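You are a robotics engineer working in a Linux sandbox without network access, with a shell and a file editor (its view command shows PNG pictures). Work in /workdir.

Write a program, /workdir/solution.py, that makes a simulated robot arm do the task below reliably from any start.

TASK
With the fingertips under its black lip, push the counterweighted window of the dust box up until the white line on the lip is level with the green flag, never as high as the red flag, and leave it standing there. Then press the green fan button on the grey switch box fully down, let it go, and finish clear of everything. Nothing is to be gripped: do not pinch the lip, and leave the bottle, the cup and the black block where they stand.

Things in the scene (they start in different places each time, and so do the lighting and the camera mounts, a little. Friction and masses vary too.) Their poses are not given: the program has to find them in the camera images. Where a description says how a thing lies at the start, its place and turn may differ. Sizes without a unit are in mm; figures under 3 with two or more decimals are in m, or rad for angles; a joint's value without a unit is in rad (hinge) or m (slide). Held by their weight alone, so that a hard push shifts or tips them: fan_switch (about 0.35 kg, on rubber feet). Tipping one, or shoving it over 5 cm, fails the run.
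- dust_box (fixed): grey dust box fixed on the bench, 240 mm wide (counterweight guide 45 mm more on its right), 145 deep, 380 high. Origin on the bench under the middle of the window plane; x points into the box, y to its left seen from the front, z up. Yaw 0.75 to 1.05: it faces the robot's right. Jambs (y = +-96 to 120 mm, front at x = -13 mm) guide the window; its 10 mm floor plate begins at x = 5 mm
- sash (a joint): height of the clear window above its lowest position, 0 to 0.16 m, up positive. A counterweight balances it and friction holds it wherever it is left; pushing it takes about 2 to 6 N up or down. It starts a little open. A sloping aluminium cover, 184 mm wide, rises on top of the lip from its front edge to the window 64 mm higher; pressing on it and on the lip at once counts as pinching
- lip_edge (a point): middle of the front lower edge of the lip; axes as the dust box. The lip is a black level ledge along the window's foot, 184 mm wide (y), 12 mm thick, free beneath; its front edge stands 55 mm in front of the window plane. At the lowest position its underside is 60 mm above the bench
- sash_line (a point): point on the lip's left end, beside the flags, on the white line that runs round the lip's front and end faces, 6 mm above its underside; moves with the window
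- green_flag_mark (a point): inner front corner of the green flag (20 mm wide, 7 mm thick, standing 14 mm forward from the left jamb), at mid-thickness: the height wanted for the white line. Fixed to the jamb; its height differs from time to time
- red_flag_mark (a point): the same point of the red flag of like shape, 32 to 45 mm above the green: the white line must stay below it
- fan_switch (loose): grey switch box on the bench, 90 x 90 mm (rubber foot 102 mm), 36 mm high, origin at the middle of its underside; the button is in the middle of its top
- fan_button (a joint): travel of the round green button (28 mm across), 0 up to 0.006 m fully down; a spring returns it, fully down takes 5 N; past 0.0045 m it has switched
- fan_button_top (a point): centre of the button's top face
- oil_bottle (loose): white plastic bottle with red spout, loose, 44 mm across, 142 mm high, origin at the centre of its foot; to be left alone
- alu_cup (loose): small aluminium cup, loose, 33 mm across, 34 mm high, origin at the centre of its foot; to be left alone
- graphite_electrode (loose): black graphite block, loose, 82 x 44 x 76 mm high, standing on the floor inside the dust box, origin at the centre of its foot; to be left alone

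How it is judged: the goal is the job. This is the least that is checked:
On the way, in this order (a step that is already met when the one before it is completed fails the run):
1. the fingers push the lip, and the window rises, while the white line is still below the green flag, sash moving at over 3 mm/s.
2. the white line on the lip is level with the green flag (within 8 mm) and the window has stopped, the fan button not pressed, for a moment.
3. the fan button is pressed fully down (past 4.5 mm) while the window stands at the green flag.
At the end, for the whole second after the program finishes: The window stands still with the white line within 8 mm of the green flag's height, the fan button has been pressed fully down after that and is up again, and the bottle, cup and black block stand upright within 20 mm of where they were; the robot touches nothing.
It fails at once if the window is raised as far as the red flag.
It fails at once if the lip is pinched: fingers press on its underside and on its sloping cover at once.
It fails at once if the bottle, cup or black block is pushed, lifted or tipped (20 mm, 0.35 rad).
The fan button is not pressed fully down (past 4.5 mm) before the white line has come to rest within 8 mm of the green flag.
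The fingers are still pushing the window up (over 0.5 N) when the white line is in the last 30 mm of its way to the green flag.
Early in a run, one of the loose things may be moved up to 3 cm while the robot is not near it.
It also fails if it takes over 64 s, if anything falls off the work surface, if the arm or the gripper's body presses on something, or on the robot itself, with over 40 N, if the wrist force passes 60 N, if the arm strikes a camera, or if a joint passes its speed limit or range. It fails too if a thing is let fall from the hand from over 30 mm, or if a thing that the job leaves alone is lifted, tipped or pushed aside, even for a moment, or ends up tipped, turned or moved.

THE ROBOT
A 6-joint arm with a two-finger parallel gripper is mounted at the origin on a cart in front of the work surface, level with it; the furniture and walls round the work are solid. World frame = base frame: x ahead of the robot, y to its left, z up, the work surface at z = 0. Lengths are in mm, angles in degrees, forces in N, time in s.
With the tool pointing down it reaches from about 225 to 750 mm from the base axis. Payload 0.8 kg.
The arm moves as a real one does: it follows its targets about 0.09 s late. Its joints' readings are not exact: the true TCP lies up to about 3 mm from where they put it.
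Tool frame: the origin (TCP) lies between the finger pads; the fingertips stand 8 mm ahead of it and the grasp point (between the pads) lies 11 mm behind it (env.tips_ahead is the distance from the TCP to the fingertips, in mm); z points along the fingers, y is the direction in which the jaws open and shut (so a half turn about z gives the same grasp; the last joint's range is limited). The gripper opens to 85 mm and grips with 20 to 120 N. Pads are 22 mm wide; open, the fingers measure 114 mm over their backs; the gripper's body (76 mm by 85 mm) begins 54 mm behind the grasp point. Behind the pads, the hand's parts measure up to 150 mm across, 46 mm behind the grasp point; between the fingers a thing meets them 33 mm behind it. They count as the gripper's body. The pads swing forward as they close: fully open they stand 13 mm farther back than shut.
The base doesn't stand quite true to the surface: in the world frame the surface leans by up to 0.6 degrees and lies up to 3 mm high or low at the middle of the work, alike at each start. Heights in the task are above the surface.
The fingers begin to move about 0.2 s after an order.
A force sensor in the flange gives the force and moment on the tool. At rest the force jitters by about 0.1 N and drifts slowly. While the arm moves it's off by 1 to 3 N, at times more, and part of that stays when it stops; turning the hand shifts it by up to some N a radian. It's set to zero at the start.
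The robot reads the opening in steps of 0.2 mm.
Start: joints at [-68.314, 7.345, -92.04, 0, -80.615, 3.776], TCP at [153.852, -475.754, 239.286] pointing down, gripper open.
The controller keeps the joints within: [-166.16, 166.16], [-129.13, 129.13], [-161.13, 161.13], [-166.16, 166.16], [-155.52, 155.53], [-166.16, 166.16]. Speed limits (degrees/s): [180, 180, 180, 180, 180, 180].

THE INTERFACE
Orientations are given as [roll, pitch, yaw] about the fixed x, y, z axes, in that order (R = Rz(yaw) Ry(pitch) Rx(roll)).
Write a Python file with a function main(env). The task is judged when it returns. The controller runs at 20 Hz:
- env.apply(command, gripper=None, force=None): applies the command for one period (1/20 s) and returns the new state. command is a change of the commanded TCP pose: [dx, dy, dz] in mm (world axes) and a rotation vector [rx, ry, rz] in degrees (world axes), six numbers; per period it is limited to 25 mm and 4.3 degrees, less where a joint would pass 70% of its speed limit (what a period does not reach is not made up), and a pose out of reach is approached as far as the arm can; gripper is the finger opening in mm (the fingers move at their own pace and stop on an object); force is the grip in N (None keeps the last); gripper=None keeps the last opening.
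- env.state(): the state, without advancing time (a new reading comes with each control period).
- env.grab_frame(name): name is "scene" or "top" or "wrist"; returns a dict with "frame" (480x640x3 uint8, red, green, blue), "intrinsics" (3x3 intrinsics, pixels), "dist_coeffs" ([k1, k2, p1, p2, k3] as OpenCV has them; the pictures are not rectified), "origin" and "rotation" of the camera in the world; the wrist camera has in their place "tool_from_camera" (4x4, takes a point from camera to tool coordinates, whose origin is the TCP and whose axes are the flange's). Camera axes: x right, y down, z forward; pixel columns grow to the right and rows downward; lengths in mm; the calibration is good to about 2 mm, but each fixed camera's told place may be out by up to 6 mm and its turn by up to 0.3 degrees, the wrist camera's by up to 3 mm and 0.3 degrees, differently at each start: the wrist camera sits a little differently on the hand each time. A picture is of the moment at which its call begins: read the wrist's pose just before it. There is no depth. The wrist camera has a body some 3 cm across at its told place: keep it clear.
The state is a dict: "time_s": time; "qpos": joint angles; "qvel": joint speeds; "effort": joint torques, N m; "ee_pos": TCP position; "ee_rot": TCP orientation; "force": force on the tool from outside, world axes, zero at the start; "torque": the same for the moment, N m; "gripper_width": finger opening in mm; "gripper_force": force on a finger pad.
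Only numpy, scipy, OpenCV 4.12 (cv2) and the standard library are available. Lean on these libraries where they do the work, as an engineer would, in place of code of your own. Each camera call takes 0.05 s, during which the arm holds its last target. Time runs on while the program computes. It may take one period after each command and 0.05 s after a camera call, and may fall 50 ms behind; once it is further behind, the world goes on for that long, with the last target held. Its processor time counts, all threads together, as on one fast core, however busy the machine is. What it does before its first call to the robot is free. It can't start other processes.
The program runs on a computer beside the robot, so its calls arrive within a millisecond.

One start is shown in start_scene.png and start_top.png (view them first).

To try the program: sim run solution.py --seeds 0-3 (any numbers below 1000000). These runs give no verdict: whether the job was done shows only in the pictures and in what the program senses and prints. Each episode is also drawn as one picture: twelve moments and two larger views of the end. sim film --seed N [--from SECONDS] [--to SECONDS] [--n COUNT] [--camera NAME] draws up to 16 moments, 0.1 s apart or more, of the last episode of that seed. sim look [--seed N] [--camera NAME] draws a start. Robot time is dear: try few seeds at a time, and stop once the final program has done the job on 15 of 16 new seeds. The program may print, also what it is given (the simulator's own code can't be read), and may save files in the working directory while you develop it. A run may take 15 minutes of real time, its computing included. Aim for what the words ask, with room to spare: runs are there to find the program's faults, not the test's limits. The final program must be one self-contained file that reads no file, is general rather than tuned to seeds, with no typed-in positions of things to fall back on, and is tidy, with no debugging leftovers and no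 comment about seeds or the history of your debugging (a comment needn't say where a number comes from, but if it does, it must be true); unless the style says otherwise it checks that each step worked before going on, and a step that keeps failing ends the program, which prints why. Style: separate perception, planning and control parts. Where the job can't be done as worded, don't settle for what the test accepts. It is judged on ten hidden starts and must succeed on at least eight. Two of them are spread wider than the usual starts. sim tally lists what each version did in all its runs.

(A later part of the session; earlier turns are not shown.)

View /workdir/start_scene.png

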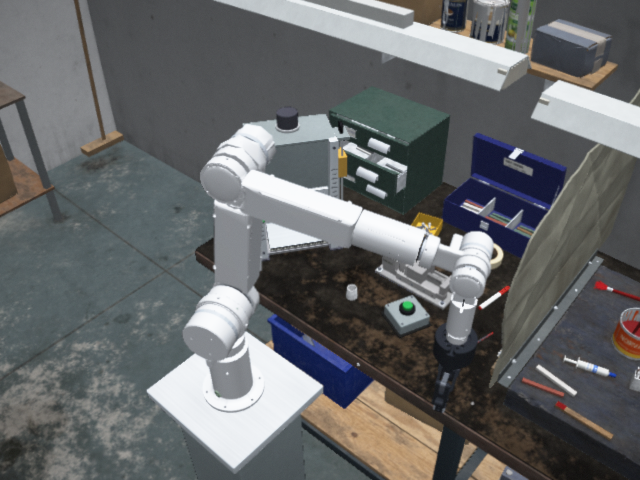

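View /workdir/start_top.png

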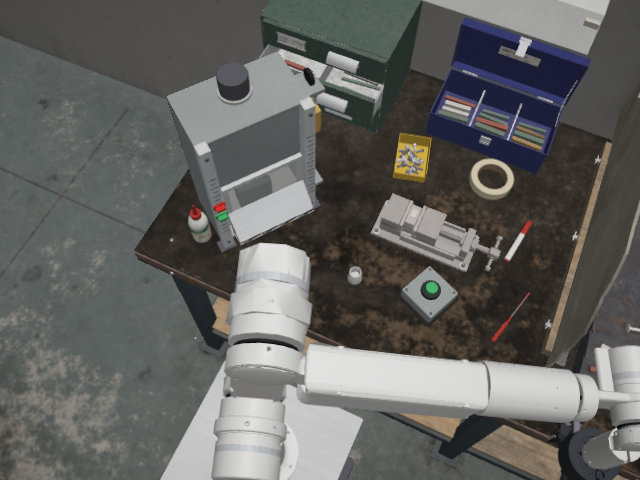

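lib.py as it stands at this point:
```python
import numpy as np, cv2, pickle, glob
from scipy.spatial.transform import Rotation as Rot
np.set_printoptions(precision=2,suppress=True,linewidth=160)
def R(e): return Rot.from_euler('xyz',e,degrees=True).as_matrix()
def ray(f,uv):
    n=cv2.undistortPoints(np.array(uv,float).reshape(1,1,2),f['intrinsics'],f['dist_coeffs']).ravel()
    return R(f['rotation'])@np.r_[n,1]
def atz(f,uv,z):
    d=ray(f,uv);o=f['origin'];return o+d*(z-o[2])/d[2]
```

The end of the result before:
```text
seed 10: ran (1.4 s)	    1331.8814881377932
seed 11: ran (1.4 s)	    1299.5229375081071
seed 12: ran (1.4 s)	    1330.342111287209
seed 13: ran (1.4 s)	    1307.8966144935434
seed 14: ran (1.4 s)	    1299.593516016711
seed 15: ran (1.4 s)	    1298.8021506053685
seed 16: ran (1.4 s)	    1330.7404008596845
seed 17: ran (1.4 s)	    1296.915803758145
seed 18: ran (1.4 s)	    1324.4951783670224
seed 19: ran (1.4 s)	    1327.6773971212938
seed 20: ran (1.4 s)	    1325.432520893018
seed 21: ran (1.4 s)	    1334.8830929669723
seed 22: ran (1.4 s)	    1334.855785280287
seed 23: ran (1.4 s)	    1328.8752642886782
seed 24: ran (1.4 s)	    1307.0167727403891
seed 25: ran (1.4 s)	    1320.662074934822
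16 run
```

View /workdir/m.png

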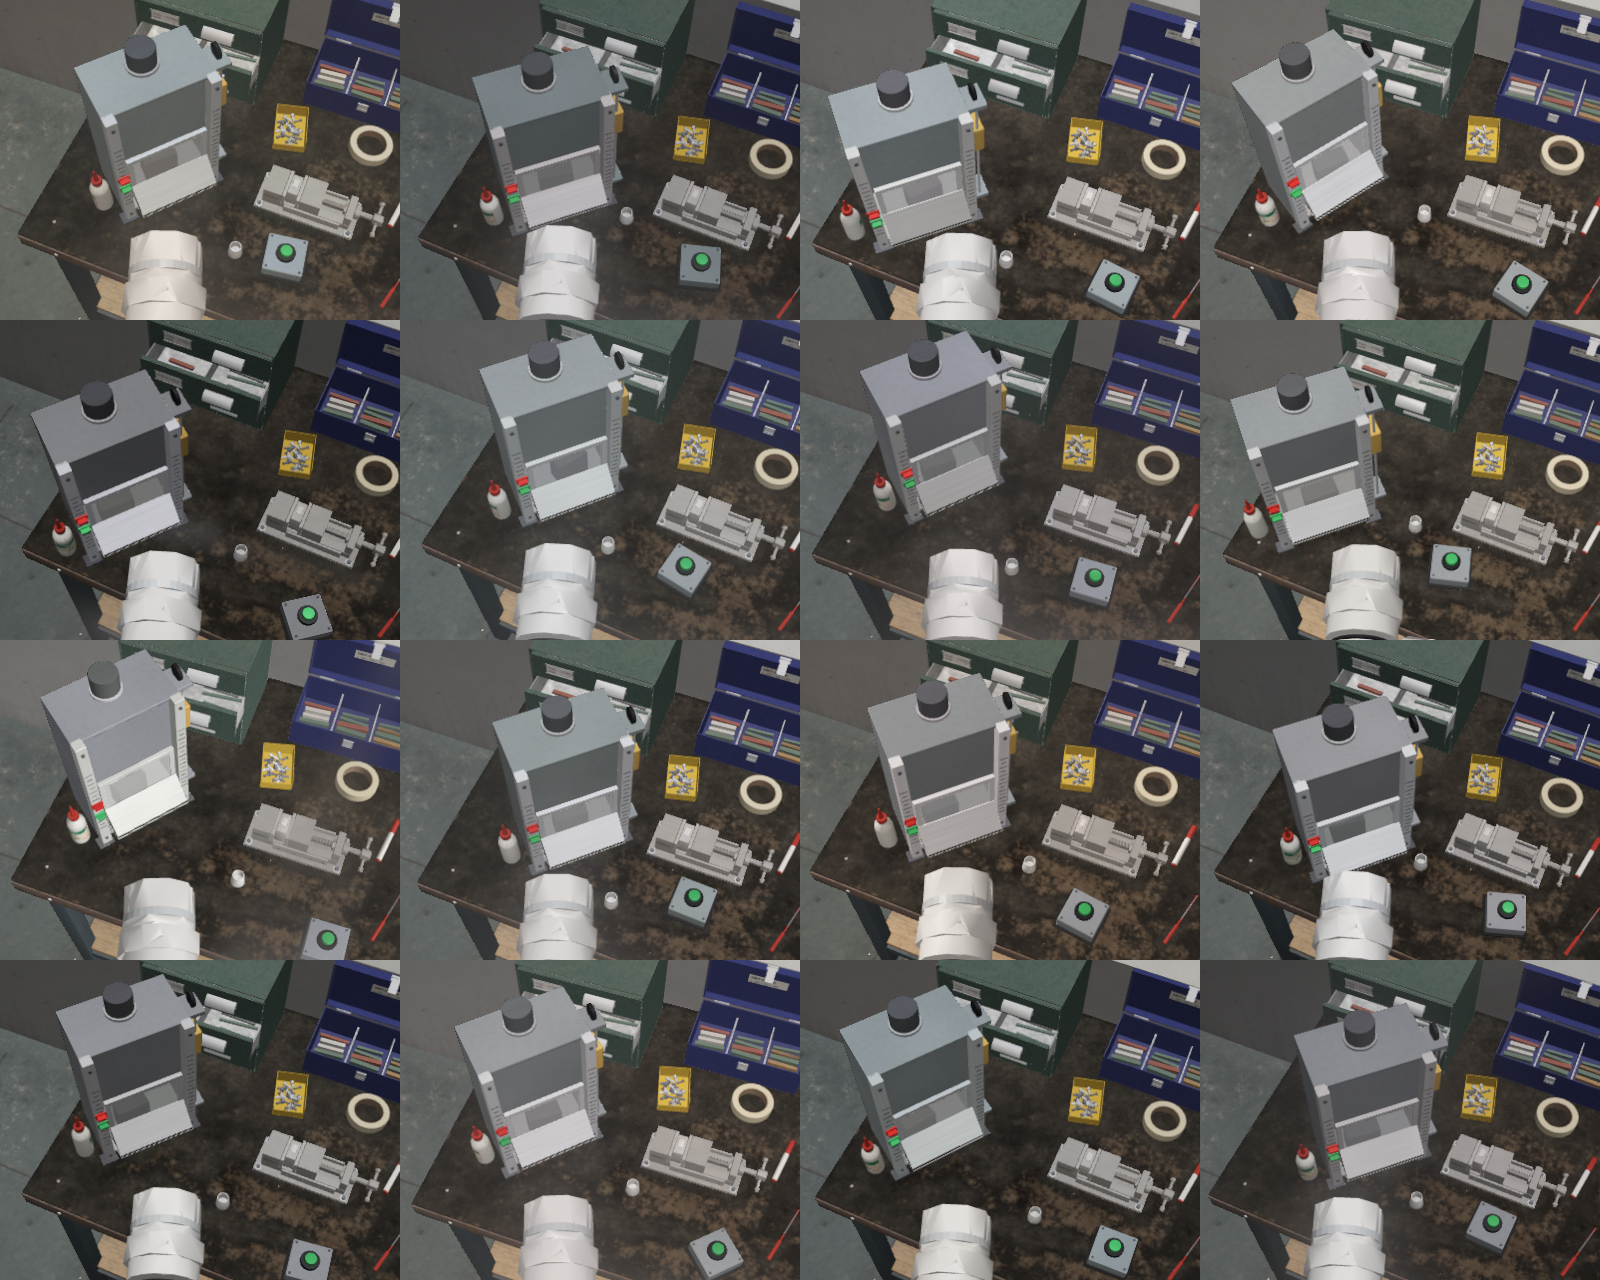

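```bash
cd /workdir; python3 -c "
from lib import *
for fn in sorted(glob.glob('d/s_*')):
    f=pickle.load(open(fn,'rb'))['top']; im=f['frame'].astype(float); print(fn)
    r,g,b=im.transpose(2,0,1)
    for nm,e,m,in (('G',g-np.maximum(r,b),g),('R',r-np.maximum(g,b),r)):
        mask=((e>22)&(e>(.18 if nm=='G' else .33)*m)).astype('uint8')
        n,l,st,c=cv2.connectedComponentsWithStats(mask)
        for i in range(1,n):
            p=atz(f,c[i],150)
            if st[i,4]>6 and (nm=='G' or p[1]>100): print('   ',nm,st[i,4],c[i],p if p[1]>100 else atz(f,c[i],52),im[l==i].mean(0),e[l==i].max())
"
```

```text
d/s_1296.9158.pkl
    G 91 [245.71 218.33] [407.01 244.61 150.  ] [ 82.51 159.48  95.34] 79.0
    G 139 [405.92 280.38] [ 442.52 -114.28   52.  ] [ 79.62 165.14  97.57] 80.0
    R 127 [215.69 209.28] [402.96 314.07 150.  ] [131.4   54.72  48.94] 110.0
    R 99 [244.16 209.81] [424.64 256.6  150.  ] [190.14  70.18  64.88] 155.0
d/s_1298.8022.pkl
    G 89 [233.3  228.27] [392.23 266.37 150.  ] [ 73.02 149.08  92.38] 72.0
    G 125 [421.39 289.21] [ 465.86 -149.55   52.  ] [ 69.58 156.33  93.36] 73.0
    R 15 [285.6   78.33] [827.03 346.53 150.  ] [135.    88.73  80.33] 49.0
    R 102 [230.74 218.01] [412.78 283.37 150.  ] [174.23  62.16  59.22] 150.0
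    R 124 [205.85 224.93] [375.81 324.7  150.  ] [116.62  48.14  44.44] 99.0
d/s_1299.5229.pkl
    G 97 [195.88 252.68] [313.54 302.54 150.  ] [ 78.49 158.88 101.21] 71.0
    G 139 [435. 310.] [ 428.1  -203.75   52.  ] [ 68.27 163.04  97.33] 75.0
    R 82 [286.22  84.63] [812.72 316.5  150.  ] [149.83  97.7   86.28] 57.0
    R 131 [166.21 238.15] [319.88 377.3  150.  ] [138.91  49.88  43.76] 126.0
    R 103 [192.89 244.39] [328.58 317.63 150.  ] [178.97  64.55  59.84] 146.0
d/s_1299.5935.pkl
    G 92 [216.08 222.55] [406.75 307.6  150.  ] [ 75.79 166.8   98.08] 85.0
    G 141 [442.09 312.  ] [ 427.59 -210.46   52.  ] [ 71.07 168.35  95.46] 84.0
    R 98 [213.16 212.18] [428.19 325.21 150.  ] [198.58  59.98  56.48] 171.0
    R 130 [180.72 226.18] [370.77 375.47 150.  ] [145.19  52.38  45.12] 126.0
d/s_1307.0168.pkl
    G 97 [204.76 238.57] [321.3  313.24 150.  ] [ 70.74 161.74  96.95] 81.0
    G 140 [427.99 323.14] [ 383.46 -181.98   52.  ] [ 78.59 175.9  107.49] 79.0
    R 85 [301.52  73.45] [818.22 325.47 150.  ] [124.66  78.82  69.08] 52.0
    R 106 [201.41 229.42] [337.31 330.66 150.  ] [172.72  51.87  48.03] 160.0
    R 127 [178.75 236.77] [301.58 365.49 150.  ] [109.4   36.73  31.61] 108.0
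d/s_1307.8966.pkl
    G 85 [243.88 199.39] [446.64 273.84 150.  ] [ 74.47 153.87  96.68] 71.0
    G 132 [405.73 273.54] [ 473.26 -106.94   52.  ] [ 72.25 159.3   98.33] 71.0
    R 96 [241.92 190.65] [464.7  288.28 150.  ] [186.5   67.69  64.82] 153.0
    R 125 [213.68 198.27] [421.71 335.66 150.  ] [131.87  54.62  49.78] 111.0
d/s_1320.6621.pkl
    G 87 [229.05 193.11] [450.82 287.46 150.  ] [ 67.93 141.92  86.69] 72.0
    G 129 [414.63 285.22] [ 438.43 -161.34   52.  ] [ 70.89 152.34  92.67] 71.0
    R 97 [226.55 182.85] [472.79 304.03 150.  ] [180.56  63.11  59.18] 154.0
    R 120 [199.22 190.65] [431.89 351.44 150.  ] [123.46  50.55  46.12] 109.0
d/s_1324.4952.pkl
    G 94 [195.9 226.8] [353.07 345.64 150.  ] [ 69.74 154.81  89.98] 83.0
    G 136 [371.   268.85] [454.41 -33.06  52.  ] [ 66.83 158.41  90.62] 82.0
    R 78 [293.6   80.13] [822.28 322.46 150.  ] [143.23  92.85  80.87] 55.0
    R 112 [168.88 217.95] [349.29 411.69 150.  ] [138.05  49.54  42.84] 122.0
    R 99 [192.78 218.75] [368.29 361.79 150.  ] [171.08  52.29  47.04] 155.0
d/s_1325.4325.pkl
    G 87 [220.48 205.46] [436.12 288.33 150.  ] [ 85.3  175.06 111.91] 75.0
    G 15 [201.   221.47] [385.37 311.69 150.  ] [ 76.   132.8  105.87] 29.0
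    G 141 [447.7  328.05] [ 374.09 -259.73   52.  ] [ 81.41 158.06 100.66] 67.0
    R 86 [217.57 195.98] [455.8 304.3 150. ] [196.83  65.42  59.64] 153.0
    R 125 [192.44 203.8 ] [418.68 348.11 150.  ] [156.36  58.18  50.19] 121.0
d/s_1327.6774.pkl
    G 84 [254.29 228.3 ] [421.01 223.61 150.  ] [ 77.07 149.43  95.56] 67.0
    G 132 [413.87 285.13] [ 467.15 -140.96   52.  ] [ 62.58 148.77  87.48] 73.0
    R 56 [281.45  83.23] [826.66 336.03 150.  ] [146.5   95.23  84.52] 55.0
    R 94 [252.47 218.07] [443.04 238.22 150.  ] [176.71  67.32  65.04] 145.0
    R 123 [224.54 222.61] [409.7  290.72 150.  ] [133.43  57.01  52.7 ] 110.0
d/s_1328.8753.pkl
    G 84 [232.15 220.07] [402.67 242.04 150.  ] [ 65.57 143.17  82.65] 77.0
    G 137 [404.21 298.82] [ 410.29 -163.47   52.  ] [ 59.51 147.66  81.26] 78.0
    R 21 [271.67  68.76] [829.78 335.33 150.  ] [141.62  90.43  77.71] 56.0
    R 129 [200.62 206.29] [407.78 321.15 150.  ] [135.87  49.69  42.33] 122.0
    R 90 [230.08 211.54] [420.2  255.35 150.  ] [174.17  53.1   48.49] 158.0
d/s_1330.3421.pkl
    G 80 [235.04 238.  ] [369.2  238.07 150.  ] [ 68.91 151.05  90.26] 77.0
    G 129 [427.49 297.14] [ 453.52 -190.46   52.  ] [ 73.7  167.23 102.38] 76.0
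    R 82 [289.5  79. ] [826.51 320.93 150.  ] [135.23  86.37  75.88] 56.0
    R 117 [207.37 224.91] [373.22 308.16 150.  ] [122.63  41.53  35.79] 115.0
    R 91 [233.26 230.37] [384.3 250.2 150. ] [179.82  55.8   52.42] 156.0
d/s_1330.7404.pkl
    G 87 [222.95 194.61] [442.87 319.31 150.  ] [ 57.07 137.47  78.31] 76.0
    G 132 [430.36 328.57] [ 366.05 -212.89   52.  ] [ 62.87 153.98  89.06] 74.0
    R 97 [220.66 186.15] [460.76 334.4  150.  ] [171.45  50.58  46.34] 164.0
    R 122 [197.76 194.8 ] [419.99 371.19 150.  ] [116.05  40.31  34.85] 113.0
d/s_1331.8815.pkl
    G 82 [224.48 210.89] [437.99 281.55 150.  ] [ 76.91 147.23  93.79] 67.0
    G 132 [437.38 318.22] [ 388.37 -231.39   52.  ] [ 71.39 153.22  92.52] 69.0
    R 121 [196.12 203.6 ] [434.51 349.27 150.  ] [142.07  58.72  53.38] 115.0
    R 91 [221.46 200.86] [459.52 298.27 150.  ] [182.65  66.63  64.49] 145.0
d/s_1334.8558.pkl
    G 90 [214.   210.99] [420.67 313.77 150.  ] [ 65.31 154.04  89.78] 82.0
    G 132 [434.33 315.37] [ 428.25 -216.33   52.  ] [ 67.8  166.69  96.13] 81.0
    R 94 [211.56 201.3 ] [440.45 330.55 150.  ] [178.73  51.46  47.02] 164.0
    R 119 [187.03 214.69] [388.08 363.81 150.  ] [118.82  40.22  34.69] 111.0
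d/s_1334.8831.pkl
    G 77 [253.74 226.13] [431.13 210.02 150.  ] [ 73.25 143.27  89.13] 65.0
    G 126 [412.85 290.72] [ 470.53 -160.53   52.  ] [ 64.   149.06  88.17] 71.0
    R 27 [277.19  76.93] [840.46 344.66 150.  ] [139.22  91.93  83.19] 49.0
    R 92 [252.38 217.97] [448.38 221.78 150.  ] [176.02  63.74  60.7 ] 145.0
    R 119 [222.61 221.75] [413.56 277.59 150.  ] [118.56  50.29  46.08] 101.0
```

```bash
cd /workdir; cat > shape.py <<'E'
from lib import *
from scipy.optimize import least_squares
L,F=pickle.load(open(sorted(glob.glob('d/p1*'))[0],'rb'))
def cam(f):
    s=f['state'];T=np.eye(4);T[:3,:3]=R(s['ee_rot']);T[:3,3]=s['ee_pos'];return T@f['tool_from_camera']
def proj(f,p):
    T=cam(f);q=(p-T[:3,3])@T[:3,:3];q=q@f['intrinsics'].T;return q[:2]/q[2]
def tri(obs):
    r=least_squares(lambda p:np.concatenate([proj(F[i],p)-uv for i,uv in obs]),[450,200,100]);return r.x,abs(r.fun).max()
c=lambda x0,y0,X,Y:np.array([x0+(X%780+.5)/6-.5,y0+(Y%600+.5)/6-.5])
P={}
for n,a,b in [('plTL',(310,345),(140,755)),('plTR',(600,366),(482,770)),('plBR',(632,515),(522,972)),('tabFTL',(312,482),(132,888)),('tabFTR',(528,502),(388,902)),('tabFBR',(545,555),(408,980)),('tabBTR',(565,425),(437,842))]:
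    P[n]=tri([(6,c(60,90,*a)),(9,c(50,20,*b))])
P['coverTL']=tri([(6,c(60,90,708,488)),(9,c(50,20,613,980))])
P['lineL']=tri([(6,c(130,260,1028,262)),(9,c(110,190,962,905))])
P['lipTL']=tri([(6,c(130,260,1028,218)),(9,c(110,190,963,842))])
P['lipBL']=tri([(6,c(130,260,1050,298)),(9,c(110,190,990,953))])
d=ray({**F[9],'rotation':Rot.from_matrix(cam(F[9])[:3,:3]).as_euler('xyz',degrees=True)},c(450,220,465,1525));o=cam(F[9])[:3,3]
pr=o+d*(P['lineL'][0][2]-o[2])/d[2];v=P['lineL'][0]-pr;print(np.linalg.norm(v));yaw=np.arctan2(v[1],v[0])-np.pi/2;print(yaw)
Rb=R([0,0,np.degrees(yaw)]);O=P['lineL'][0]-Rb@[-55,92,0];O[2]=0;print(O)
for n,(p,e) in P.items():print(n,(p-O)@Rb,round(e,2))
z=lambda i,x,y:cv2.resize(F[i]['frame'][y:y+120,x:x+130,::-1],None,fx=6,fy=6,interpolation=cv2.INTER_CUBIC)
cv2.imwrite('m.png',np.hstack([z(2,80,90),z(5,400,360)]))
E
python3 shape.py
```

View /workdir/m.png

```text
186.26101947788703
0.7503590393530226
[494.36 199.62   0.  ]
plTL [-13.   121.09 162.59] 0.34
plTR [-12.79  94.29 162.69] 0.07
plBR [-15.46  93.76 147.83] 0.19
tabFTL [-25.9  117.   158.06] 0.16
tabFTR [-26.39  97.13 158.31] 0.15
tabFBR [-26.49  97.13 152.29] 0.01
tabBTR [-16.08  97.51 158.36] 0.14
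coverTL [ -4.75  91.37 142.19] 0.29
lineL [-55.    92.    83.33] 0.44
lipTL [-54.06  90.87  89.56] 0.29
lipBL [-56.04  90.27  79.02] 0.3
```

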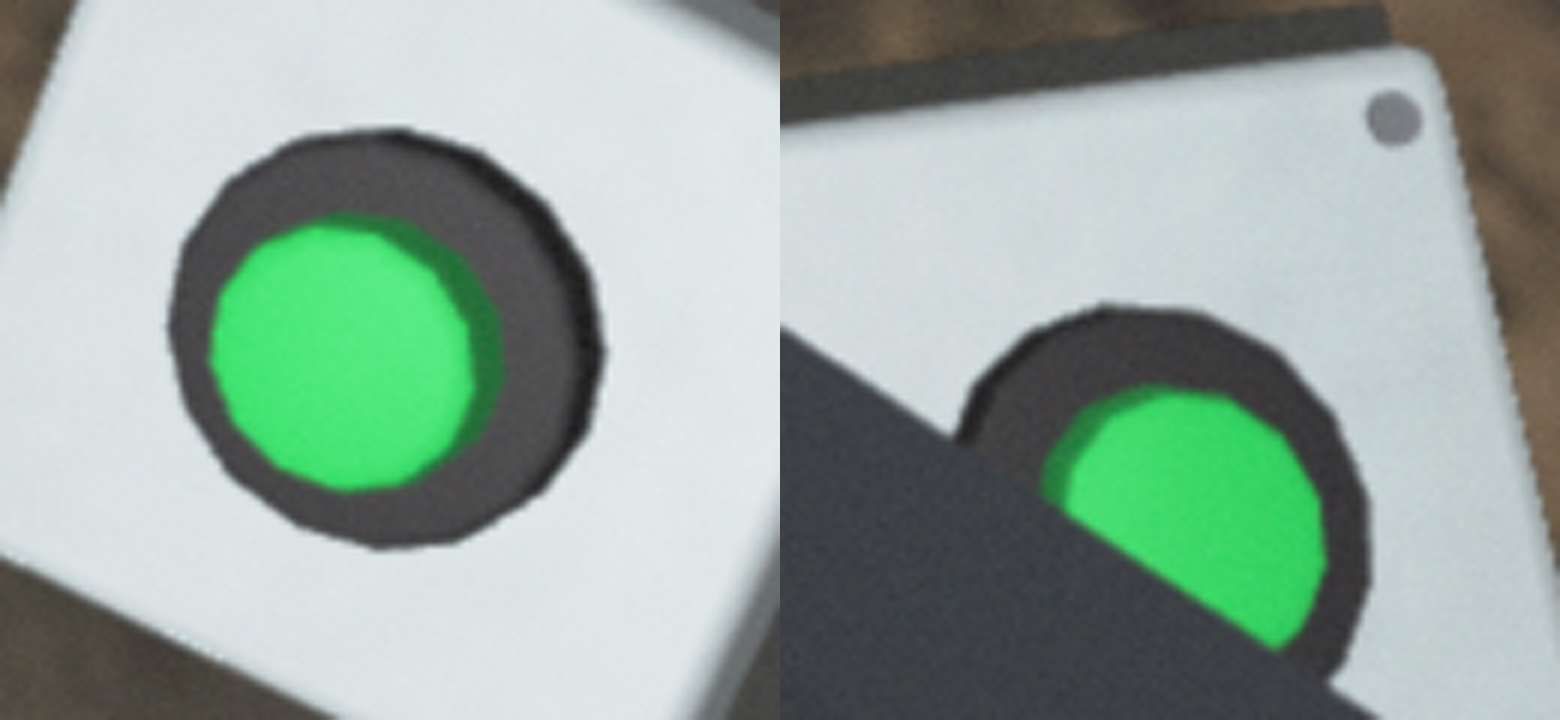

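```bash
cd /workdir; cat > solution.py <<'E'
"""Push the dust box's window up to the green flag, then press the fan button.

The fixed cameras give rough places; the wrist camera then measures the box, the
white line and the button. The shut fingers slide under the lip, tilted down so
that the hand stays above the things on the bench, and lift it under visual control.
Lengths are in mm, angles in degrees, forces in N.
"""
from dataclasses import dataclass, replace
from itertools import product

import cv2
import numpy as np
from scipy.ndimage import map_coordinates
from scipy.optimize import least_squares
from scipy.spatial.transform import Rotation

UP = np.array([0.0, 0.0, 1.0])


class StepFailed(Exception):
    """A step did not work; the message says why."""


# ------------------------------------------------------------------ the things

LIP_X = -55.0                    # the lip's front face, in the box frame
LINE_ABOVE_UNDERSIDE = 6.0
LINE_HEIGHTS = (66.0, 226.0)     # over the window's whole travel
COVER_SLOPE = 64.0 / 55.0
BOX_YAWS = (np.degrees(0.75), np.degrees(1.05))
FLAG_MIDDLE = np.array([-19.0, 108.0, 0.0])
FLAG_CORNERS = np.array([*product((-27, -13), (98, 118), (-3.5, 3.5)),       # tab
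                         *product((-15, -13), (94.5, 121.5), (-8, 8))])      # its back plate
BUTTON_RIM = np.array([(14 * np.cos(a), 14 * np.sin(a), z)                   # from its top's centre
                       for a in np.linspace(0, 2 * np.pi, 24, endpoint=False) for z in (0, -9)])
BUTTON_HEIGHT = 52.0             # roughly: the switch box, the collar and the button
BUTTON_SWITCHES_AT = 4.5


def about_z(angle):
    return Rotation.from_euler("z", angle, degrees=True)


@dataclass(frozen=True)
class Box:
    """The dust box's place, and the heights of its green flag and white line."""
    x: float
    y: float
    yaw: float
    flag_z: float
    line_z: float

    @staticmethod
    def from_flag(flag, yaw, line_z):
        x, y, _ = flag - about_z(yaw).apply(FLAG_MIDDLE)
        return Box(x, y, yaw, flag[2], line_z)

    def to_world(self, points):
        return about_z(self.yaw).apply(points) + [self.x, self.y, 0.0]

    @property
    def flag(self):
        return self.to_world(FLAG_MIDDLE + self.flag_z * UP)

    @property
    def rise_left(self):
        return self.flag_z - self.line_z


# ------------------------------------------------------------------ perception

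@dataclass(frozen=True)
class Blob:
    """Centre and area of a convex outline, in pixels."""
    centre: np.ndarray
    area: float

    @staticmethod
    def around(pixels):
        middle = pixels.mean(axis=0)
        m = cv2.moments(cv2.convexHull((pixels - middle).astype(np.float32)))
        return Blob(middle + np.array([m["m10"], m["m01"]]) / max(m["m00"], 1e-6), m["m00"])


class View:
    """A picture together with the camera's optics and its pose in the world."""

    def __init__(self, shot, state):
        self.rgb = shot["frame"].astype(np.float32)
        self.grey = self.rgb.mean(axis=2)
        self.matrix = np.asarray(shot["intrinsics"], float)
        self.distortion = np.asarray(shot["dist_coeffs"], float)
        if "tool_from_camera" in shot:
            mount = np.asarray(shot["tool_from_camera"])
            tool = Rotation.from_euler("xyz", state["ee_rot"], degrees=True)
            self.origin = state["ee_pos"] + tool.apply(mount[:3, 3])
            self.turn = tool * Rotation.from_matrix(mount[:3, :3])
        else:
            self.origin = np.asarray(shot["origin"], float)
            self.turn = Rotation.from_euler("xyz", shot["rotation"], degrees=True)

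    def project(self, points):
        local = (np.asarray(points) - self.origin) @ self.turn.as_matrix()
        xy = local[..., :2] / local[..., 2:]
        k1, k2, _, _, k3 = self.distortion
        r2 = (xy ** 2).sum(axis=-1, keepdims=True)
        xy = xy * (1 + r2 * (k1 + r2 * (k2 + r2 * k3)))
        return xy * np.diag(self.matrix)[:2] + self.matrix[:2, 2]

    def ray(self, pixel):
        xy = cv2.undistortPoints(np.reshape(pixel, (1, 1, 2)).astype(float), self.matrix, self.distortion)
        direction = self.turn.apply([*xy.ravel(), 1.0])
        return direction / np.linalg.norm(direction)

    def point_at_height(self, pixel, z):
        direction = self.ray(pixel)
        return self.origin + direction * (z - self.origin[2]) / direction[2]

    def brightness(self, points):
        """Grey level at each world point; zero outside the picture."""
        pixels = self.project(points)
        return map_coordinates(self.grey, [pixels[..., 1], pixels[..., 0]], order=1)

    def outline(self, points):
        return Blob.around(self.project(points))

    def blobs(self, colour):
        """The strongly red or green patches that lie wholly inside the picture."""
        channel, purity = {"red": (0, 0.33), "green": (1, 0.22)}[colour]
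        level = self.rgb[..., channel]
        excess = level - np.delete(self.rgb, channel, axis=2).max(axis=2)
        mask = ((excess > 20) & (excess > purity * level)).astype(np.uint8)
        contours, _ = cv2.findContours(mask, cv2.RETR_EXTERNAL, cv2.CHAIN_APPROX_NONE)
        last = np.array(mask.shape[::-1]) - 1
        outlines = [c[:, 0].astype(float) for c in contours if cv2.contourArea(c) > 15]
        return [Blob.around(o) for o in outlines if (o > 0).all() and (o < last).all()]


def flag_outline(view, box):
    return view.outline(box.to_world(FLAG_CORNERS + box.flag_z * UP))


def size_mismatch(blob, model):
    return abs(np.log(blob.area / model.area))


def spot_box(view):
    """Rough box from a fixed camera: a green flag with a red one straight above it."""
    reds = view.blobs("red")
    found = []
    for green in view.blobs("green"):
        flag = view.point_at_height(green.centre, np.mean(LINE_HEIGHTS))
        box = Box.from_flag(flag, np.mean(BOX_YAWS), LINE_HEIGHTS[0])
        model = flag_outline(view, box)
        above = view.project(flag + np.outer(np.arange(28, 50), UP))
        for red in reds:
            miss = np.linalg.norm(above - red.centre, axis=1).min()
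            if miss < 4 and max(size_mismatch(green, model), size_mismatch(red, model)) < 0.8:
                found.append((miss, box))
    return min(found, key=lambda f: f[0])[1] if found else None


def spot_button(view):
    """Rough button from one picture: a green disc of the right size in a dark collar."""
    found = []
    for green in view.blobs("green"):
        top = view.point_at_height(green.centre, BUTTON_HEIGHT)
        mismatch = size_mismatch(green, view.outline(top + BUTTON_RIM))
        collar = np.median(view.brightness(top + 1.4 * BUTTON_RIM[::2] - 4 * UP))
        in_reach = 225 < np.hypot(*top[:2]) < 750
        if in_reach and mismatch < 0.5 and collar < 0.85 * view.brightness(top[None])[0]:
            found.append((mismatch, top))
    return min(found, key=lambda f: f[0])[1] if found else None


def match_green(views, guess, shape):
    """Find a green thing of known shape near `guess` in all the views at once.

    `shape` holds points of its outline, relative to its position.
    Returns the position and the thing's blob in each view.
    """
    def misses(position, blobs):
        return np.concatenate([v.outline(position + shape).centre - b.centre for v, b in zip(views, blobs)])

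    options = [[b for b in v.blobs("green") if size_mismatch(b, v.outline(guess + shape)) < 1.0] for v in views]
    found = []
    for blobs in product(*options):
        fit = least_squares(misses, guess, args=(blobs,), diff_step=1e-3, max_nfev=20)
        mismatch = max(size_mismatch(b, v.outline(fit.x + shape)) for v, b in zip(views, blobs))
        if np.abs(fit.fun).max() < 4 and mismatch < 0.3 and np.linalg.norm(fit.x - guess) < 90:
            found.append((mismatch, fit.x, blobs))
    if not found:
        raise StepFailed("the wrist camera's pictures show no matching green shape")
    return min(found, key=lambda f: f[0])[1:]


def stripe_contrast(view, box, heights, ys):
    """How much the lip's front (black, white, black, under the cover) shows at each height and y."""
    y, z = np.meshgrid(ys, heights)
    line = box.to_world(np.c_[np.full(y.size, LIP_X), y.ravel(), z.ravel()])
    onto_cover = about_z(box.yaw).apply([6.0, 0.0, 6.0 + 6.0 * COVER_SLOPE])
    white, above, below, cover = (view.brightness(line + d) for d in (0, 4.2 * UP, -4.2 * UP, onto_cover))
    dark = np.maximum(above, below)
    bright = np.minimum(white, cover)
    return np.clip((bright - dark) / (bright + 20), 0, None).reshape(y.shape)


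def trace_line(view, box, yaws, heights):
    """Pixels along the middle of the white line, searched for over these box yaws and heights."""
    ys = np.linspace(-84, 84, 22)
    boxes = [Box.from_flag(box.flag, yaw, box.line_z) for yaw in yaws]
    scores = np.array([stripe_contrast(view, b, heights, ys).mean(axis=1) for b in boxes])
    i, j = np.unravel_index(scores.argmax(), scores.shape)
    near = heights[j] + np.arange(-3.0, 3.01, 0.25)
    weights = stripe_contrast(view, boxes[i], near, ys)
    peaks = weights.max(axis=0)
    seen = peaks > 0.2
    if seen.sum() < len(ys) // 2:
        raise StepFailed("the white line is not to be seen")
    weights = np.clip(weights - peaks / 2, 0, None)[:, seen]
    z = near @ weights / weights.sum(axis=0)
    return view.project(boxes[i].to_world(np.c_[np.full(len(z), LIP_X), ys[seen], z]))


def line_misses(view, box, pixels):
    """Distance of each pixel from the picture of the box's white line."""
    a, b = view.project(box.to_world([[LIP_X, -60, box.line_z], [LIP_X, 60, box.line_z]]))
    along = (b - a) / np.linalg.norm(b - a)
    return (pixels - a) @ [-along[1], along[0]]


def measure_box(views, rough):
    """Fit the box, the flag's height and the line's height to wrist pictures."""
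    shape = about_z(rough.yaw).apply(FLAG_CORNERS - FLAG_MIDDLE)
    flag, blobs = match_green(views, rough.flag, shape)
    box = Box.from_flag(flag, rough.yaw, rough.line_z)
    yaws = np.arange(BOX_YAWS[0] - 12, BOX_YAWS[1] + 12, 0.75)
    heights = np.arange(LINE_HEIGHTS[0] - 15, flag[2] + 10, 1.0)
    traces = [trace_line(v, box, yaws, heights) for v in views]

    def misses(values):
        trial = Box(*values)
        on_flag = [3 * (flag_outline(v, trial).centre - b.centre) for v, b in zip(views, blobs)]
        return np.concatenate(on_flag + [line_misses(v, trial, t) for v, t in zip(views, traces)])

    fit = least_squares(misses, [box.x, box.y, box.yaw, box.flag_z, box.line_z], diff_step=1e-3)
    if np.sqrt(np.mean(fit.fun ** 2)) > 2.5:
        raise StepFailed("the pictures of the flag and the white line do not agree")
    return Box(*fit.x)


def measure_line(view, box):
    """The box with its line's height measured anew in one wrist picture."""
    heights = np.arange(LINE_HEIGHTS[0] - 15, box.flag_z + 30, 0.75)
    trace = trace_line(view, box, box.yaw + np.array([-1.0, 0.0, 1.0]), heights)
    fit = least_squares(lambda z: line_misses(view, replace(box, line_z=z[0]), trace), [box.line_z])
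    return replace(box, line_z=fit.x[0])


def measure_button(views, rough):
    """The centre of the button's top face, from wrist pictures."""
    return match_green(views, rough, BUTTON_RIM)[0]


# -------------------------------------------------------------------- planning

JOINT_AXES = np.array([(0, 0, 1), (0, 1, 0), (0, -1, 0), (0, 0, 1), (0, -1, 0), (0, 0, 1)])
LINKS = np.array([(0, 10.86, 247.17), (0, 0, 364.58), (0, 0, 458.46),     # each follows its joint
                  (0, -43.7, 0), (0, 0, 294.71), (0, 0, 0)])
JOINT_ROOM = np.array([158, 121, 152, 158, 147, 158])                     # inside the limits
PAD_HALF_WIDTH = 11.0
PAD_UNDER_LIP = 18.0             # how much of the finger's length goes past the lip's edge
LIP_CLEARANCE = 8.0              # between finger and lip while going in
STAND_OFF = 45.0                 # along the fingers, from under the lip to clear of it


@dataclass(frozen=True)
class Pose:
    """A pose of the TCP."""
    position: np.ndarray
    turn: Rotation

    def shifted(self, offset):
        return Pose(self.position + offset, self.turn)

    def backed_off(self, distance):
        return self.shifted(self.turn.apply([0, 0, -distance]))

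    def change_to(self, goal):
        """Shift and rotation vector that lead to `goal`, in world axes."""
        return np.r_[goal.position - self.position, (goal.turn * self.turn.inv()).as_rotvec(degrees=True)]

    def changed_by(self, change):
        return Pose(self.position + change[:3], Rotation.from_rotvec(change[3:], degrees=True) * self.turn)


def hand_turn(heading, tilt):
    """Fingers along `heading` and `tilt` below level, jaws level, camera on top."""
    return Rotation.from_euler("ZYZ", [heading, 90 + tilt, 180], degrees=True)


def hand_down(position):
    """Fingers straight down at `position`, camera on the side away from the base."""
    return Pose(np.asarray(position, float), hand_turn(np.degrees(np.arctan2(position[1], position[0])), 90))


LOOKOUT = hand_down([380, -150, 260])    # the arm leaves both fixed cameras a view of the bench


def tcp_pose(joints):
    position, turn = np.zeros(3), np.eye(3)
    for joint, link in zip(Rotation.from_rotvec(JOINT_AXES * joints[:, None], degrees=True).as_matrix(), LINKS):
        turn = turn @ joint
        position = position + turn @ link
    return Pose(position, Rotation.from_matrix(turn * [-1, -1, 1]))


def can_follow(joints, poses):
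    """Whether straight moves through `poses` keep clear of joint limits and the wrist's singularity."""
    for goal in poses:
        start = tcp_pose(joints)
        change = start.change_to(goal)
        steps = int(max(np.linalg.norm(change[:3]) / 70, np.linalg.norm(change[3:]) / 20)) + 1
        for share in np.arange(1, steps + 1) / steps:
            wanted = start.changed_by(share * change)
            fit = least_squares(lambda q: tcp_pose(q).change_to(wanted), joints, method="lm", xtol=1e-3)
            joints = fit.x
            if np.abs(fit.fun).max() > 1 or (np.abs(joints) > JOINT_ROOM).any() or abs(joints[4]) < 15:
                return False
    return True


def plan_box_views(joints, box, attempt):
    """Two poses, a shift apart, from which the wrist camera sees the green flag and the lip."""
    aim = box.to_world([LIP_X, 40.0, box.flag_z + 25.0 - 12.0 * attempt])
    for swing, tilt in product((0, 10, 20, 30), (25, 33)):
        heading = about_z(box.yaw + swing + 4 * attempt)
        turn = hand_turn(box.yaw + swing + 4 * attempt, tilt)
        poses = [Pose(aim + heading.apply(offset), turn) for offset in ([-120, -20, 35], [-125, 15, -25])]
        if can_follow(joints, poses):
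            return poses
    raise StepFailed("the arm cannot reach a place from which to look at the window")


def plan_push(joints, box, tips_ahead):
    """The pose with the fingertips just below the lip, for the squarest push the arm can make."""
    for swing, y, tilt in ((0, 0, 28), (8, -15, 28), (14, -35, 30), (16, -55, 34), (20, -60, 40)):
        turn = hand_turn(box.yaw + swing, tilt)
        edge = box.to_world([LIP_X, y, box.line_z - LINE_ABOVE_UNDERSIDE - LIP_CLEARANCE])
        under = Pose(edge + turn.apply([-PAD_HALF_WIDTH, 0, PAD_UNDER_LIP - tips_ahead]), turn)
        raised = under.shifted((box.rise_left + LIP_CLEARANCE) * UP)
        if can_follow(joints, [under.backed_off(STAND_OFF), under, raised, raised.backed_off(2 * STAND_OFF)]):
            return under
    raise StepFailed("the arm cannot reach under the lip")


def plan_button_views(button, attempt):
    """Two poses, a shift apart, from which the wrist camera looks down on the button."""
    above = hand_down(button + (120 + 25 * attempt) * UP)
    return [above.shifted(above.turn.apply([-40, side, 0])) for side in (-55, 20)]


# --------------------------------------------------------------------- control

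RATE = 20.0                      # control periods per second
STILL = np.zeros(6)


class Arm:
    """Smooth, force-guarded moves of the hand, with the fingers shut."""

    def __init__(self, env):
        self.env = env
        self.tips_ahead = env.tips_ahead

    @property
    def joints(self):
        return np.array(self.env.state()["qpos"])

    @property
    def pose(self):
        state = self.env.state()
        return Pose(np.array(state["ee_pos"]), Rotation.from_euler("xyz", state["ee_rot"], degrees=True))

    def step(self, change):
        return self.env.apply(change, gripper=0.0, force=40.0)

    def hold(self, periods):
        """Stay put, and return the mean force meanwhile."""
        return np.mean([self.step(STILL)["force"] for _ in range(periods)], axis=0)

    def look(self, camera):
        state = self.env.state()
        return View(self.env.grab_frame(camera), state)

    def look_from(self, poses):
        views = []
        for pose in poses:
            self.move(pose)
            views.append(self.look("wrist"))
        return views

    def move(self, goal, speed=160.0, force_limit=25.0):
        """Go straight to `goal`; back out and fail if the force changes by more than the limit."""
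        change = self.pose.change_to(goal)
        seconds = max(np.linalg.norm(change[:3]) / speed, np.linalg.norm(change[3:]) / 35.0, 0.4)
        shares = np.diff(-np.cos(np.linspace(0, np.pi, int(seconds * RATE) + 1))) / 2
        start_force = np.array(self.env.state()["force"])
        for i, share in enumerate(shares):
            force = np.linalg.norm(self.step(share * change)["force"] - start_force)
            if force > force_limit:
                for done in shares[i::-1][:8]:
                    self.step(-done * change)
                self.hold(6)
                raise StepFailed(f"the hand met {force:.0f} N on its way")
        self.hold(7)
        if np.abs(self.pose.change_to(goal)).max() > 4:
            raise StepFailed("the arm did not get to its goal")

    def press_down(self, force, max_depth):
        """Creep down until the thing below pushes back with `force`.

        Returns how far the hand went after the first touch, or None if that force never came.
        """
        for _ in range(8):
            self.step(np.r_[-0.2 * UP, 0, 0, 0])
        free = np.mean([self.step(np.r_[-0.2 * UP, 0, 0, 0])["force"][2] for _ in range(6)])
        floor = self.pose.position[2] - max_depth
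        z = last_free_z = self.pose.position[2]
        while z > floor:
            state = self.step(np.r_[-0.2 * UP, 0, 0, 0])
            z, push = state["ee_pos"][2], state["force"][2] - free
            if push < 0.7:
                last_free_z = z
            if push > force:
                self.hold(6)
                return last_free_z - self.pose.position[2]
        return None


# ------------------------------------------------------------------------ task

LEVEL_TOLERANCE = 4.0
PRESS_FORCE = 9.0                # well past the 5 N that take the button fully down


def with_retries(what, action, attempts=3):
    for attempt in range(attempts):
        try:
            return action(attempt)
        except StepFailed as failure:
            print(f"{what}, try {attempt + 1}: {failure}")
    raise StepFailed(f"{what} failed {attempts} times")


def first_sighting(arm, spot, cameras):
    for camera in cameras:
        found = spot(arm.look(camera))
        if found is not None:
            return found
    return None


def find_things(arm):
    """Rough box and button, looked for before and after the arm swings to its lookout."""
    button = first_sighting(arm, spot_button, ("top", "scene"))
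    arm.move(LOOKOUT, speed=220.0)
    if button is None:
        button = first_sighting(arm, spot_button, ("wrist", "top", "scene"))
    box = first_sighting(arm, spot_box, ("top", "scene", "top"))
    if box is None or button is None:
        raise StepFailed(f"no camera shows the {'flags' if box is None else 'fan button'}")
    return box, button


def lift_lip(arm, box):
    """With the fingers below the lip, raise it to the flag, slowing down and looking near the end."""
    short = min(12.0, box.rise_left / 2)
    arm.move(arm.pose.shifted((LIP_CLEARANCE + box.rise_left - short) * UP), speed=35.0)
    for _ in range(4):
        before, box = box, measure_line(arm.look("wrist"), box)
        if box.rise_left < 1.0:
            return
        if box.line_z - before.line_z < 0.2 * before.rise_left and before.rise_left > 2 * LEVEL_TOLERANCE:
            raise StepFailed("the window did not rise with the fingers")
        arm.move(arm.pose.shifted(min(box.rise_left, 20.0) * UP), speed=15.0)


def raise_window(arm, box):
    """One try at bringing the line to the flag; it ends with the hand clear of the lip."""
    box = measure_line(arm.look("wrist"), box)
    if box.rise_left > LEVEL_TOLERANCE:
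        under = plan_push(arm.joints, box, arm.tips_ahead)
        arm.move(under.backed_off(STAND_OFF), speed=100.0)
        try:
            arm.move(under, speed=40.0, force_limit=8.0)
            lift_lip(arm, box)
            arm.move(arm.pose.shifted(-LIP_CLEARANCE * UP), speed=20.0)
        finally:
            arm.move(arm.pose.backed_off(STAND_OFF), speed=60.0)
        box = measure_line(arm.look("wrist"), box)
    if abs(box.rise_left) > LEVEL_TOLERANCE:
        raise StepFailed(f"the white line stands {-box.rise_left:+.1f} mm from the green flag")
    return box


def press_button(arm, rough, attempt):
    """One try at pressing the button to its stop; it ends with the hand well above it."""
    viewpoints = plan_button_views(rough, attempt)
    top = measure_button(arm.look_from(viewpoints), rough)
    hover = Pose(top + (arm.tips_ahead + 10.0) * UP, viewpoints[0].turn)
    arm.move(hover.shifted(25 * UP))
    arm.move(hover, speed=40.0, force_limit=8.0)
    travel = arm.press_down(PRESS_FORCE, max_depth=22.0)
    arm.move(hover.shifted(25 * UP), speed=40.0)
    after = measure_button(arm.look_from(viewpoints), top)
    if travel is None or travel < BUTTON_SWITCHES_AT:
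        raise StepFailed("the button was not felt to go down to its stop")
    if top[2] - after[2] > 3.0:
        raise StepFailed("the button did not come up again")
    return travel


def main(env):
    arm = Arm(env)
    try:
        rough, button = find_things(arm)
        box = with_retries("measuring the box", lambda attempt: measure_box(
            arm.look_from(plan_box_views(arm.joints, rough, attempt)), rough))
        print(f"the white line starts {box.rise_left:.1f} mm below the green flag")
        box = with_retries("raising the window", lambda attempt: raise_window(arm, box))
        print(f"the white line stands {-box.rise_left:+.1f} mm from the green flag")
        arm.move(arm.pose.backed_off(STAND_OFF))
        travel = with_retries("pressing the button", lambda attempt: press_button(arm, button, attempt))
        print(f"the fan button went down {travel:.1f} mm and is up again")
    except StepFailed as failure:
        print(f"stopped: {failure}")
E
cat > off.py <<'E'
from lib import *
import solution as S, time
L,F=pickle.load(open(sorted(glob.glob('d/p1*'))[0],'rb'))
V=[S.View(f,f['state']) for f in F]
s=L[100];p=S.tcp_pose(s['qpos']);print(p.position-s['ee_pos'],p.turn.as_euler('xyz',True),s['ee_rot'], S.hand_turn(50,25).as_matrix(),R(F[9]['state']['ee_rot']))
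for i in range(5):print(F[i]['name'],S.spot_box(V[i]),S.spot_button(V[i]))
r=S.spot_box(V[3])
for pr in ([6,9],[6,12],[9,12]):
    t=time.process_time();b=S.measure_box([V[i] for i in pr],r);print(b,time.process_time()-t)
print([S.measure_line(V[i],b).line_z for i in (5,6,9,12)])
q=F[2]['state']['qpos']
for fn in sorted(glob.glob('d/s_*')):
    d=pickle.load(open(fn,'rb'));v=S.View(d['top'],None);v2=S.View(d['scene'],None)
    b=S.spot_box(v);t=time.process_time();ps=S.plan_box_views(q,b,0)
    print(np.array([b.x,b.y]),S.spot_button(v),S.spot_button(v2),ps[0].turn.as_euler('ZYZ',True),round(time.process_time()-t,2))
E
OMP_NUM_THREADS=1 python3 off.py
```

```text
[-0. -0. -0.] [179.98 -34.99  44.98] [179.97 -34.99  44.99] [[ 0.27  0.77  0.58]
 [ 0.32 -0.64  0.69]
 [ 0.91  0.   -0.42]] [[ 0.27  0.77  0.58]
 [ 0.32 -0.64  0.69]
 [ 0.91  0.   -0.42]]
top Box(x=np.float64(516.6736429483678), y=np.float64(217.64872594812076), yaw=np.float64(51.56620156177409), flag_z=np.float64(146.0), line_z=66.0) [434.69 -67.9   52.  ]
scene None [428.6  -65.85  52.  ]
wrist None [428.66 -65.49  52.  ]
top Box(x=np.float64(516.6736429483678), y=np.float64(217.64872594812076), yaw=np.float64(51.56620156177409), flag_z=np.float64(146.0), line_z=66.0) [434.6  -67.94  52.  ]
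scene Box(x=np.float64(520.1201055592404), y=np.float64(230.92515629554205), yaw=np.float64(51.56620156177409), flag_z=np.float64(146.0), line_z=66.0) [428.72 -65.84  52.  ]
Box(x=np.float64(494.82276405644484), y=np.float64(198.67147541645818), yaw=np.float64(42.930935953876975), flag_z=np.float64(155.79738732106333), line_z=np.float64(83.26577256298339)) 0.12771929599999998
Box(x=np.float64(494.9072834871986), y=np.float64(198.6095236759169), yaw=np.float64(42.9188356248577), flag_z=np.float64(155.70215490247764), line_z=np.float64(83.1689848588053)) 0.12987616599999996
Box(x=np.float64(494.6618846743641), y=np.float64(197.90235658605673), yaw=np.float64(42.96464136436001), flag_z=np.float64(155.93538817497168), line_z=np.float64(83.94946524883855)) 0.13097463799999998
[np.float64(86.18168379462368), np.float64(84.0232893863337), np.float64(84.01117347213844), np.float64(83.85258418997985)]
[505.26 193.65] [ 442.41 -114.18   52.  ] [ 449.06 -110.51   52.  ] [ 51.57 115.   180.  ] 0.04
[489.88 215.89] [ 466.   -149.61   52.  ] [ 461.16 -156.29   52.  ] [ 51.57 115.   180.  ] 0.04
[411.25 252.04] [ 428.1  -203.75   52.  ] [ 427.24 -204.95   52.  ] [  71.57  115.   -180.  ] 0.11
[504.81 257.15] [ 427.56 -210.38   52.  ] [ 431.29 -208.19   52.  ] [ 51.57 115.   180.  ] 0.04
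[418.51 262.68] [ 383.29 -181.99   52.  ] [ 388.07 -186.04   52.  ] [  71.57  115.   -180.  ] 0.11
[544.85 223.16] [ 473.13 -107.13   52.  ] [ 464.79 -109.79   52.  ] [ 51.57 115.   180.  ] 0.04
[549.01 236.71] [ 438.61 -161.54   52.  ] [ 441.89 -170.8    52.  ] [ 51.57 115.   180.  ] 0.05
[450.98 295.39] [454.19 -33.14  52.  ] [459.02 -39.83  52.  ] [ 61.57 115.   180.  ] 0.07
[534.33 237.71] [ 374.05 -259.53   52.  ] [ 379.7  -257.08   52.  ] [ 51.57 115.   180.  ] 0.04
[519.04 173.03] [ 467.15 -141.02   52.  ] [ 453.46 -147.77   52.  ] [ 51.57 115.   180.  ] 0.04
[500.77 191.31] [ 410.14 -163.63   52.  ] [ 411.02 -155.36   52.  ] [ 51.57 115.   180.  ] 0.04
[467.83 187.5 ] [ 453.58 -190.58   52.  ] [ 453.23 -197.31   52.  ] [ 51.57 115.   180.  ] 0.04
[541.14 268.78] [ 366.01 -212.77   52.  ] [ 369.8  -203.02   52.  ] [ 51.57 115.   180.  ] 0.04
[536.35 230.56] [ 388.01 -231.73   52.  ] [ 395.53 -226.52   52.  ] [ 51.57 115.   180.  ] 0.04
[518.46 263.05] [ 428.17 -216.61   52.  ] [ 418.64 -211.74   52.  ] [ 51.57 115.   180.  ] 0.04
[529.49 158.89] [ 470.21 -160.55   52.  ] [ 468.82 -159.54   52.  ] [ 51.57 115.   180.  ] 0.05
```

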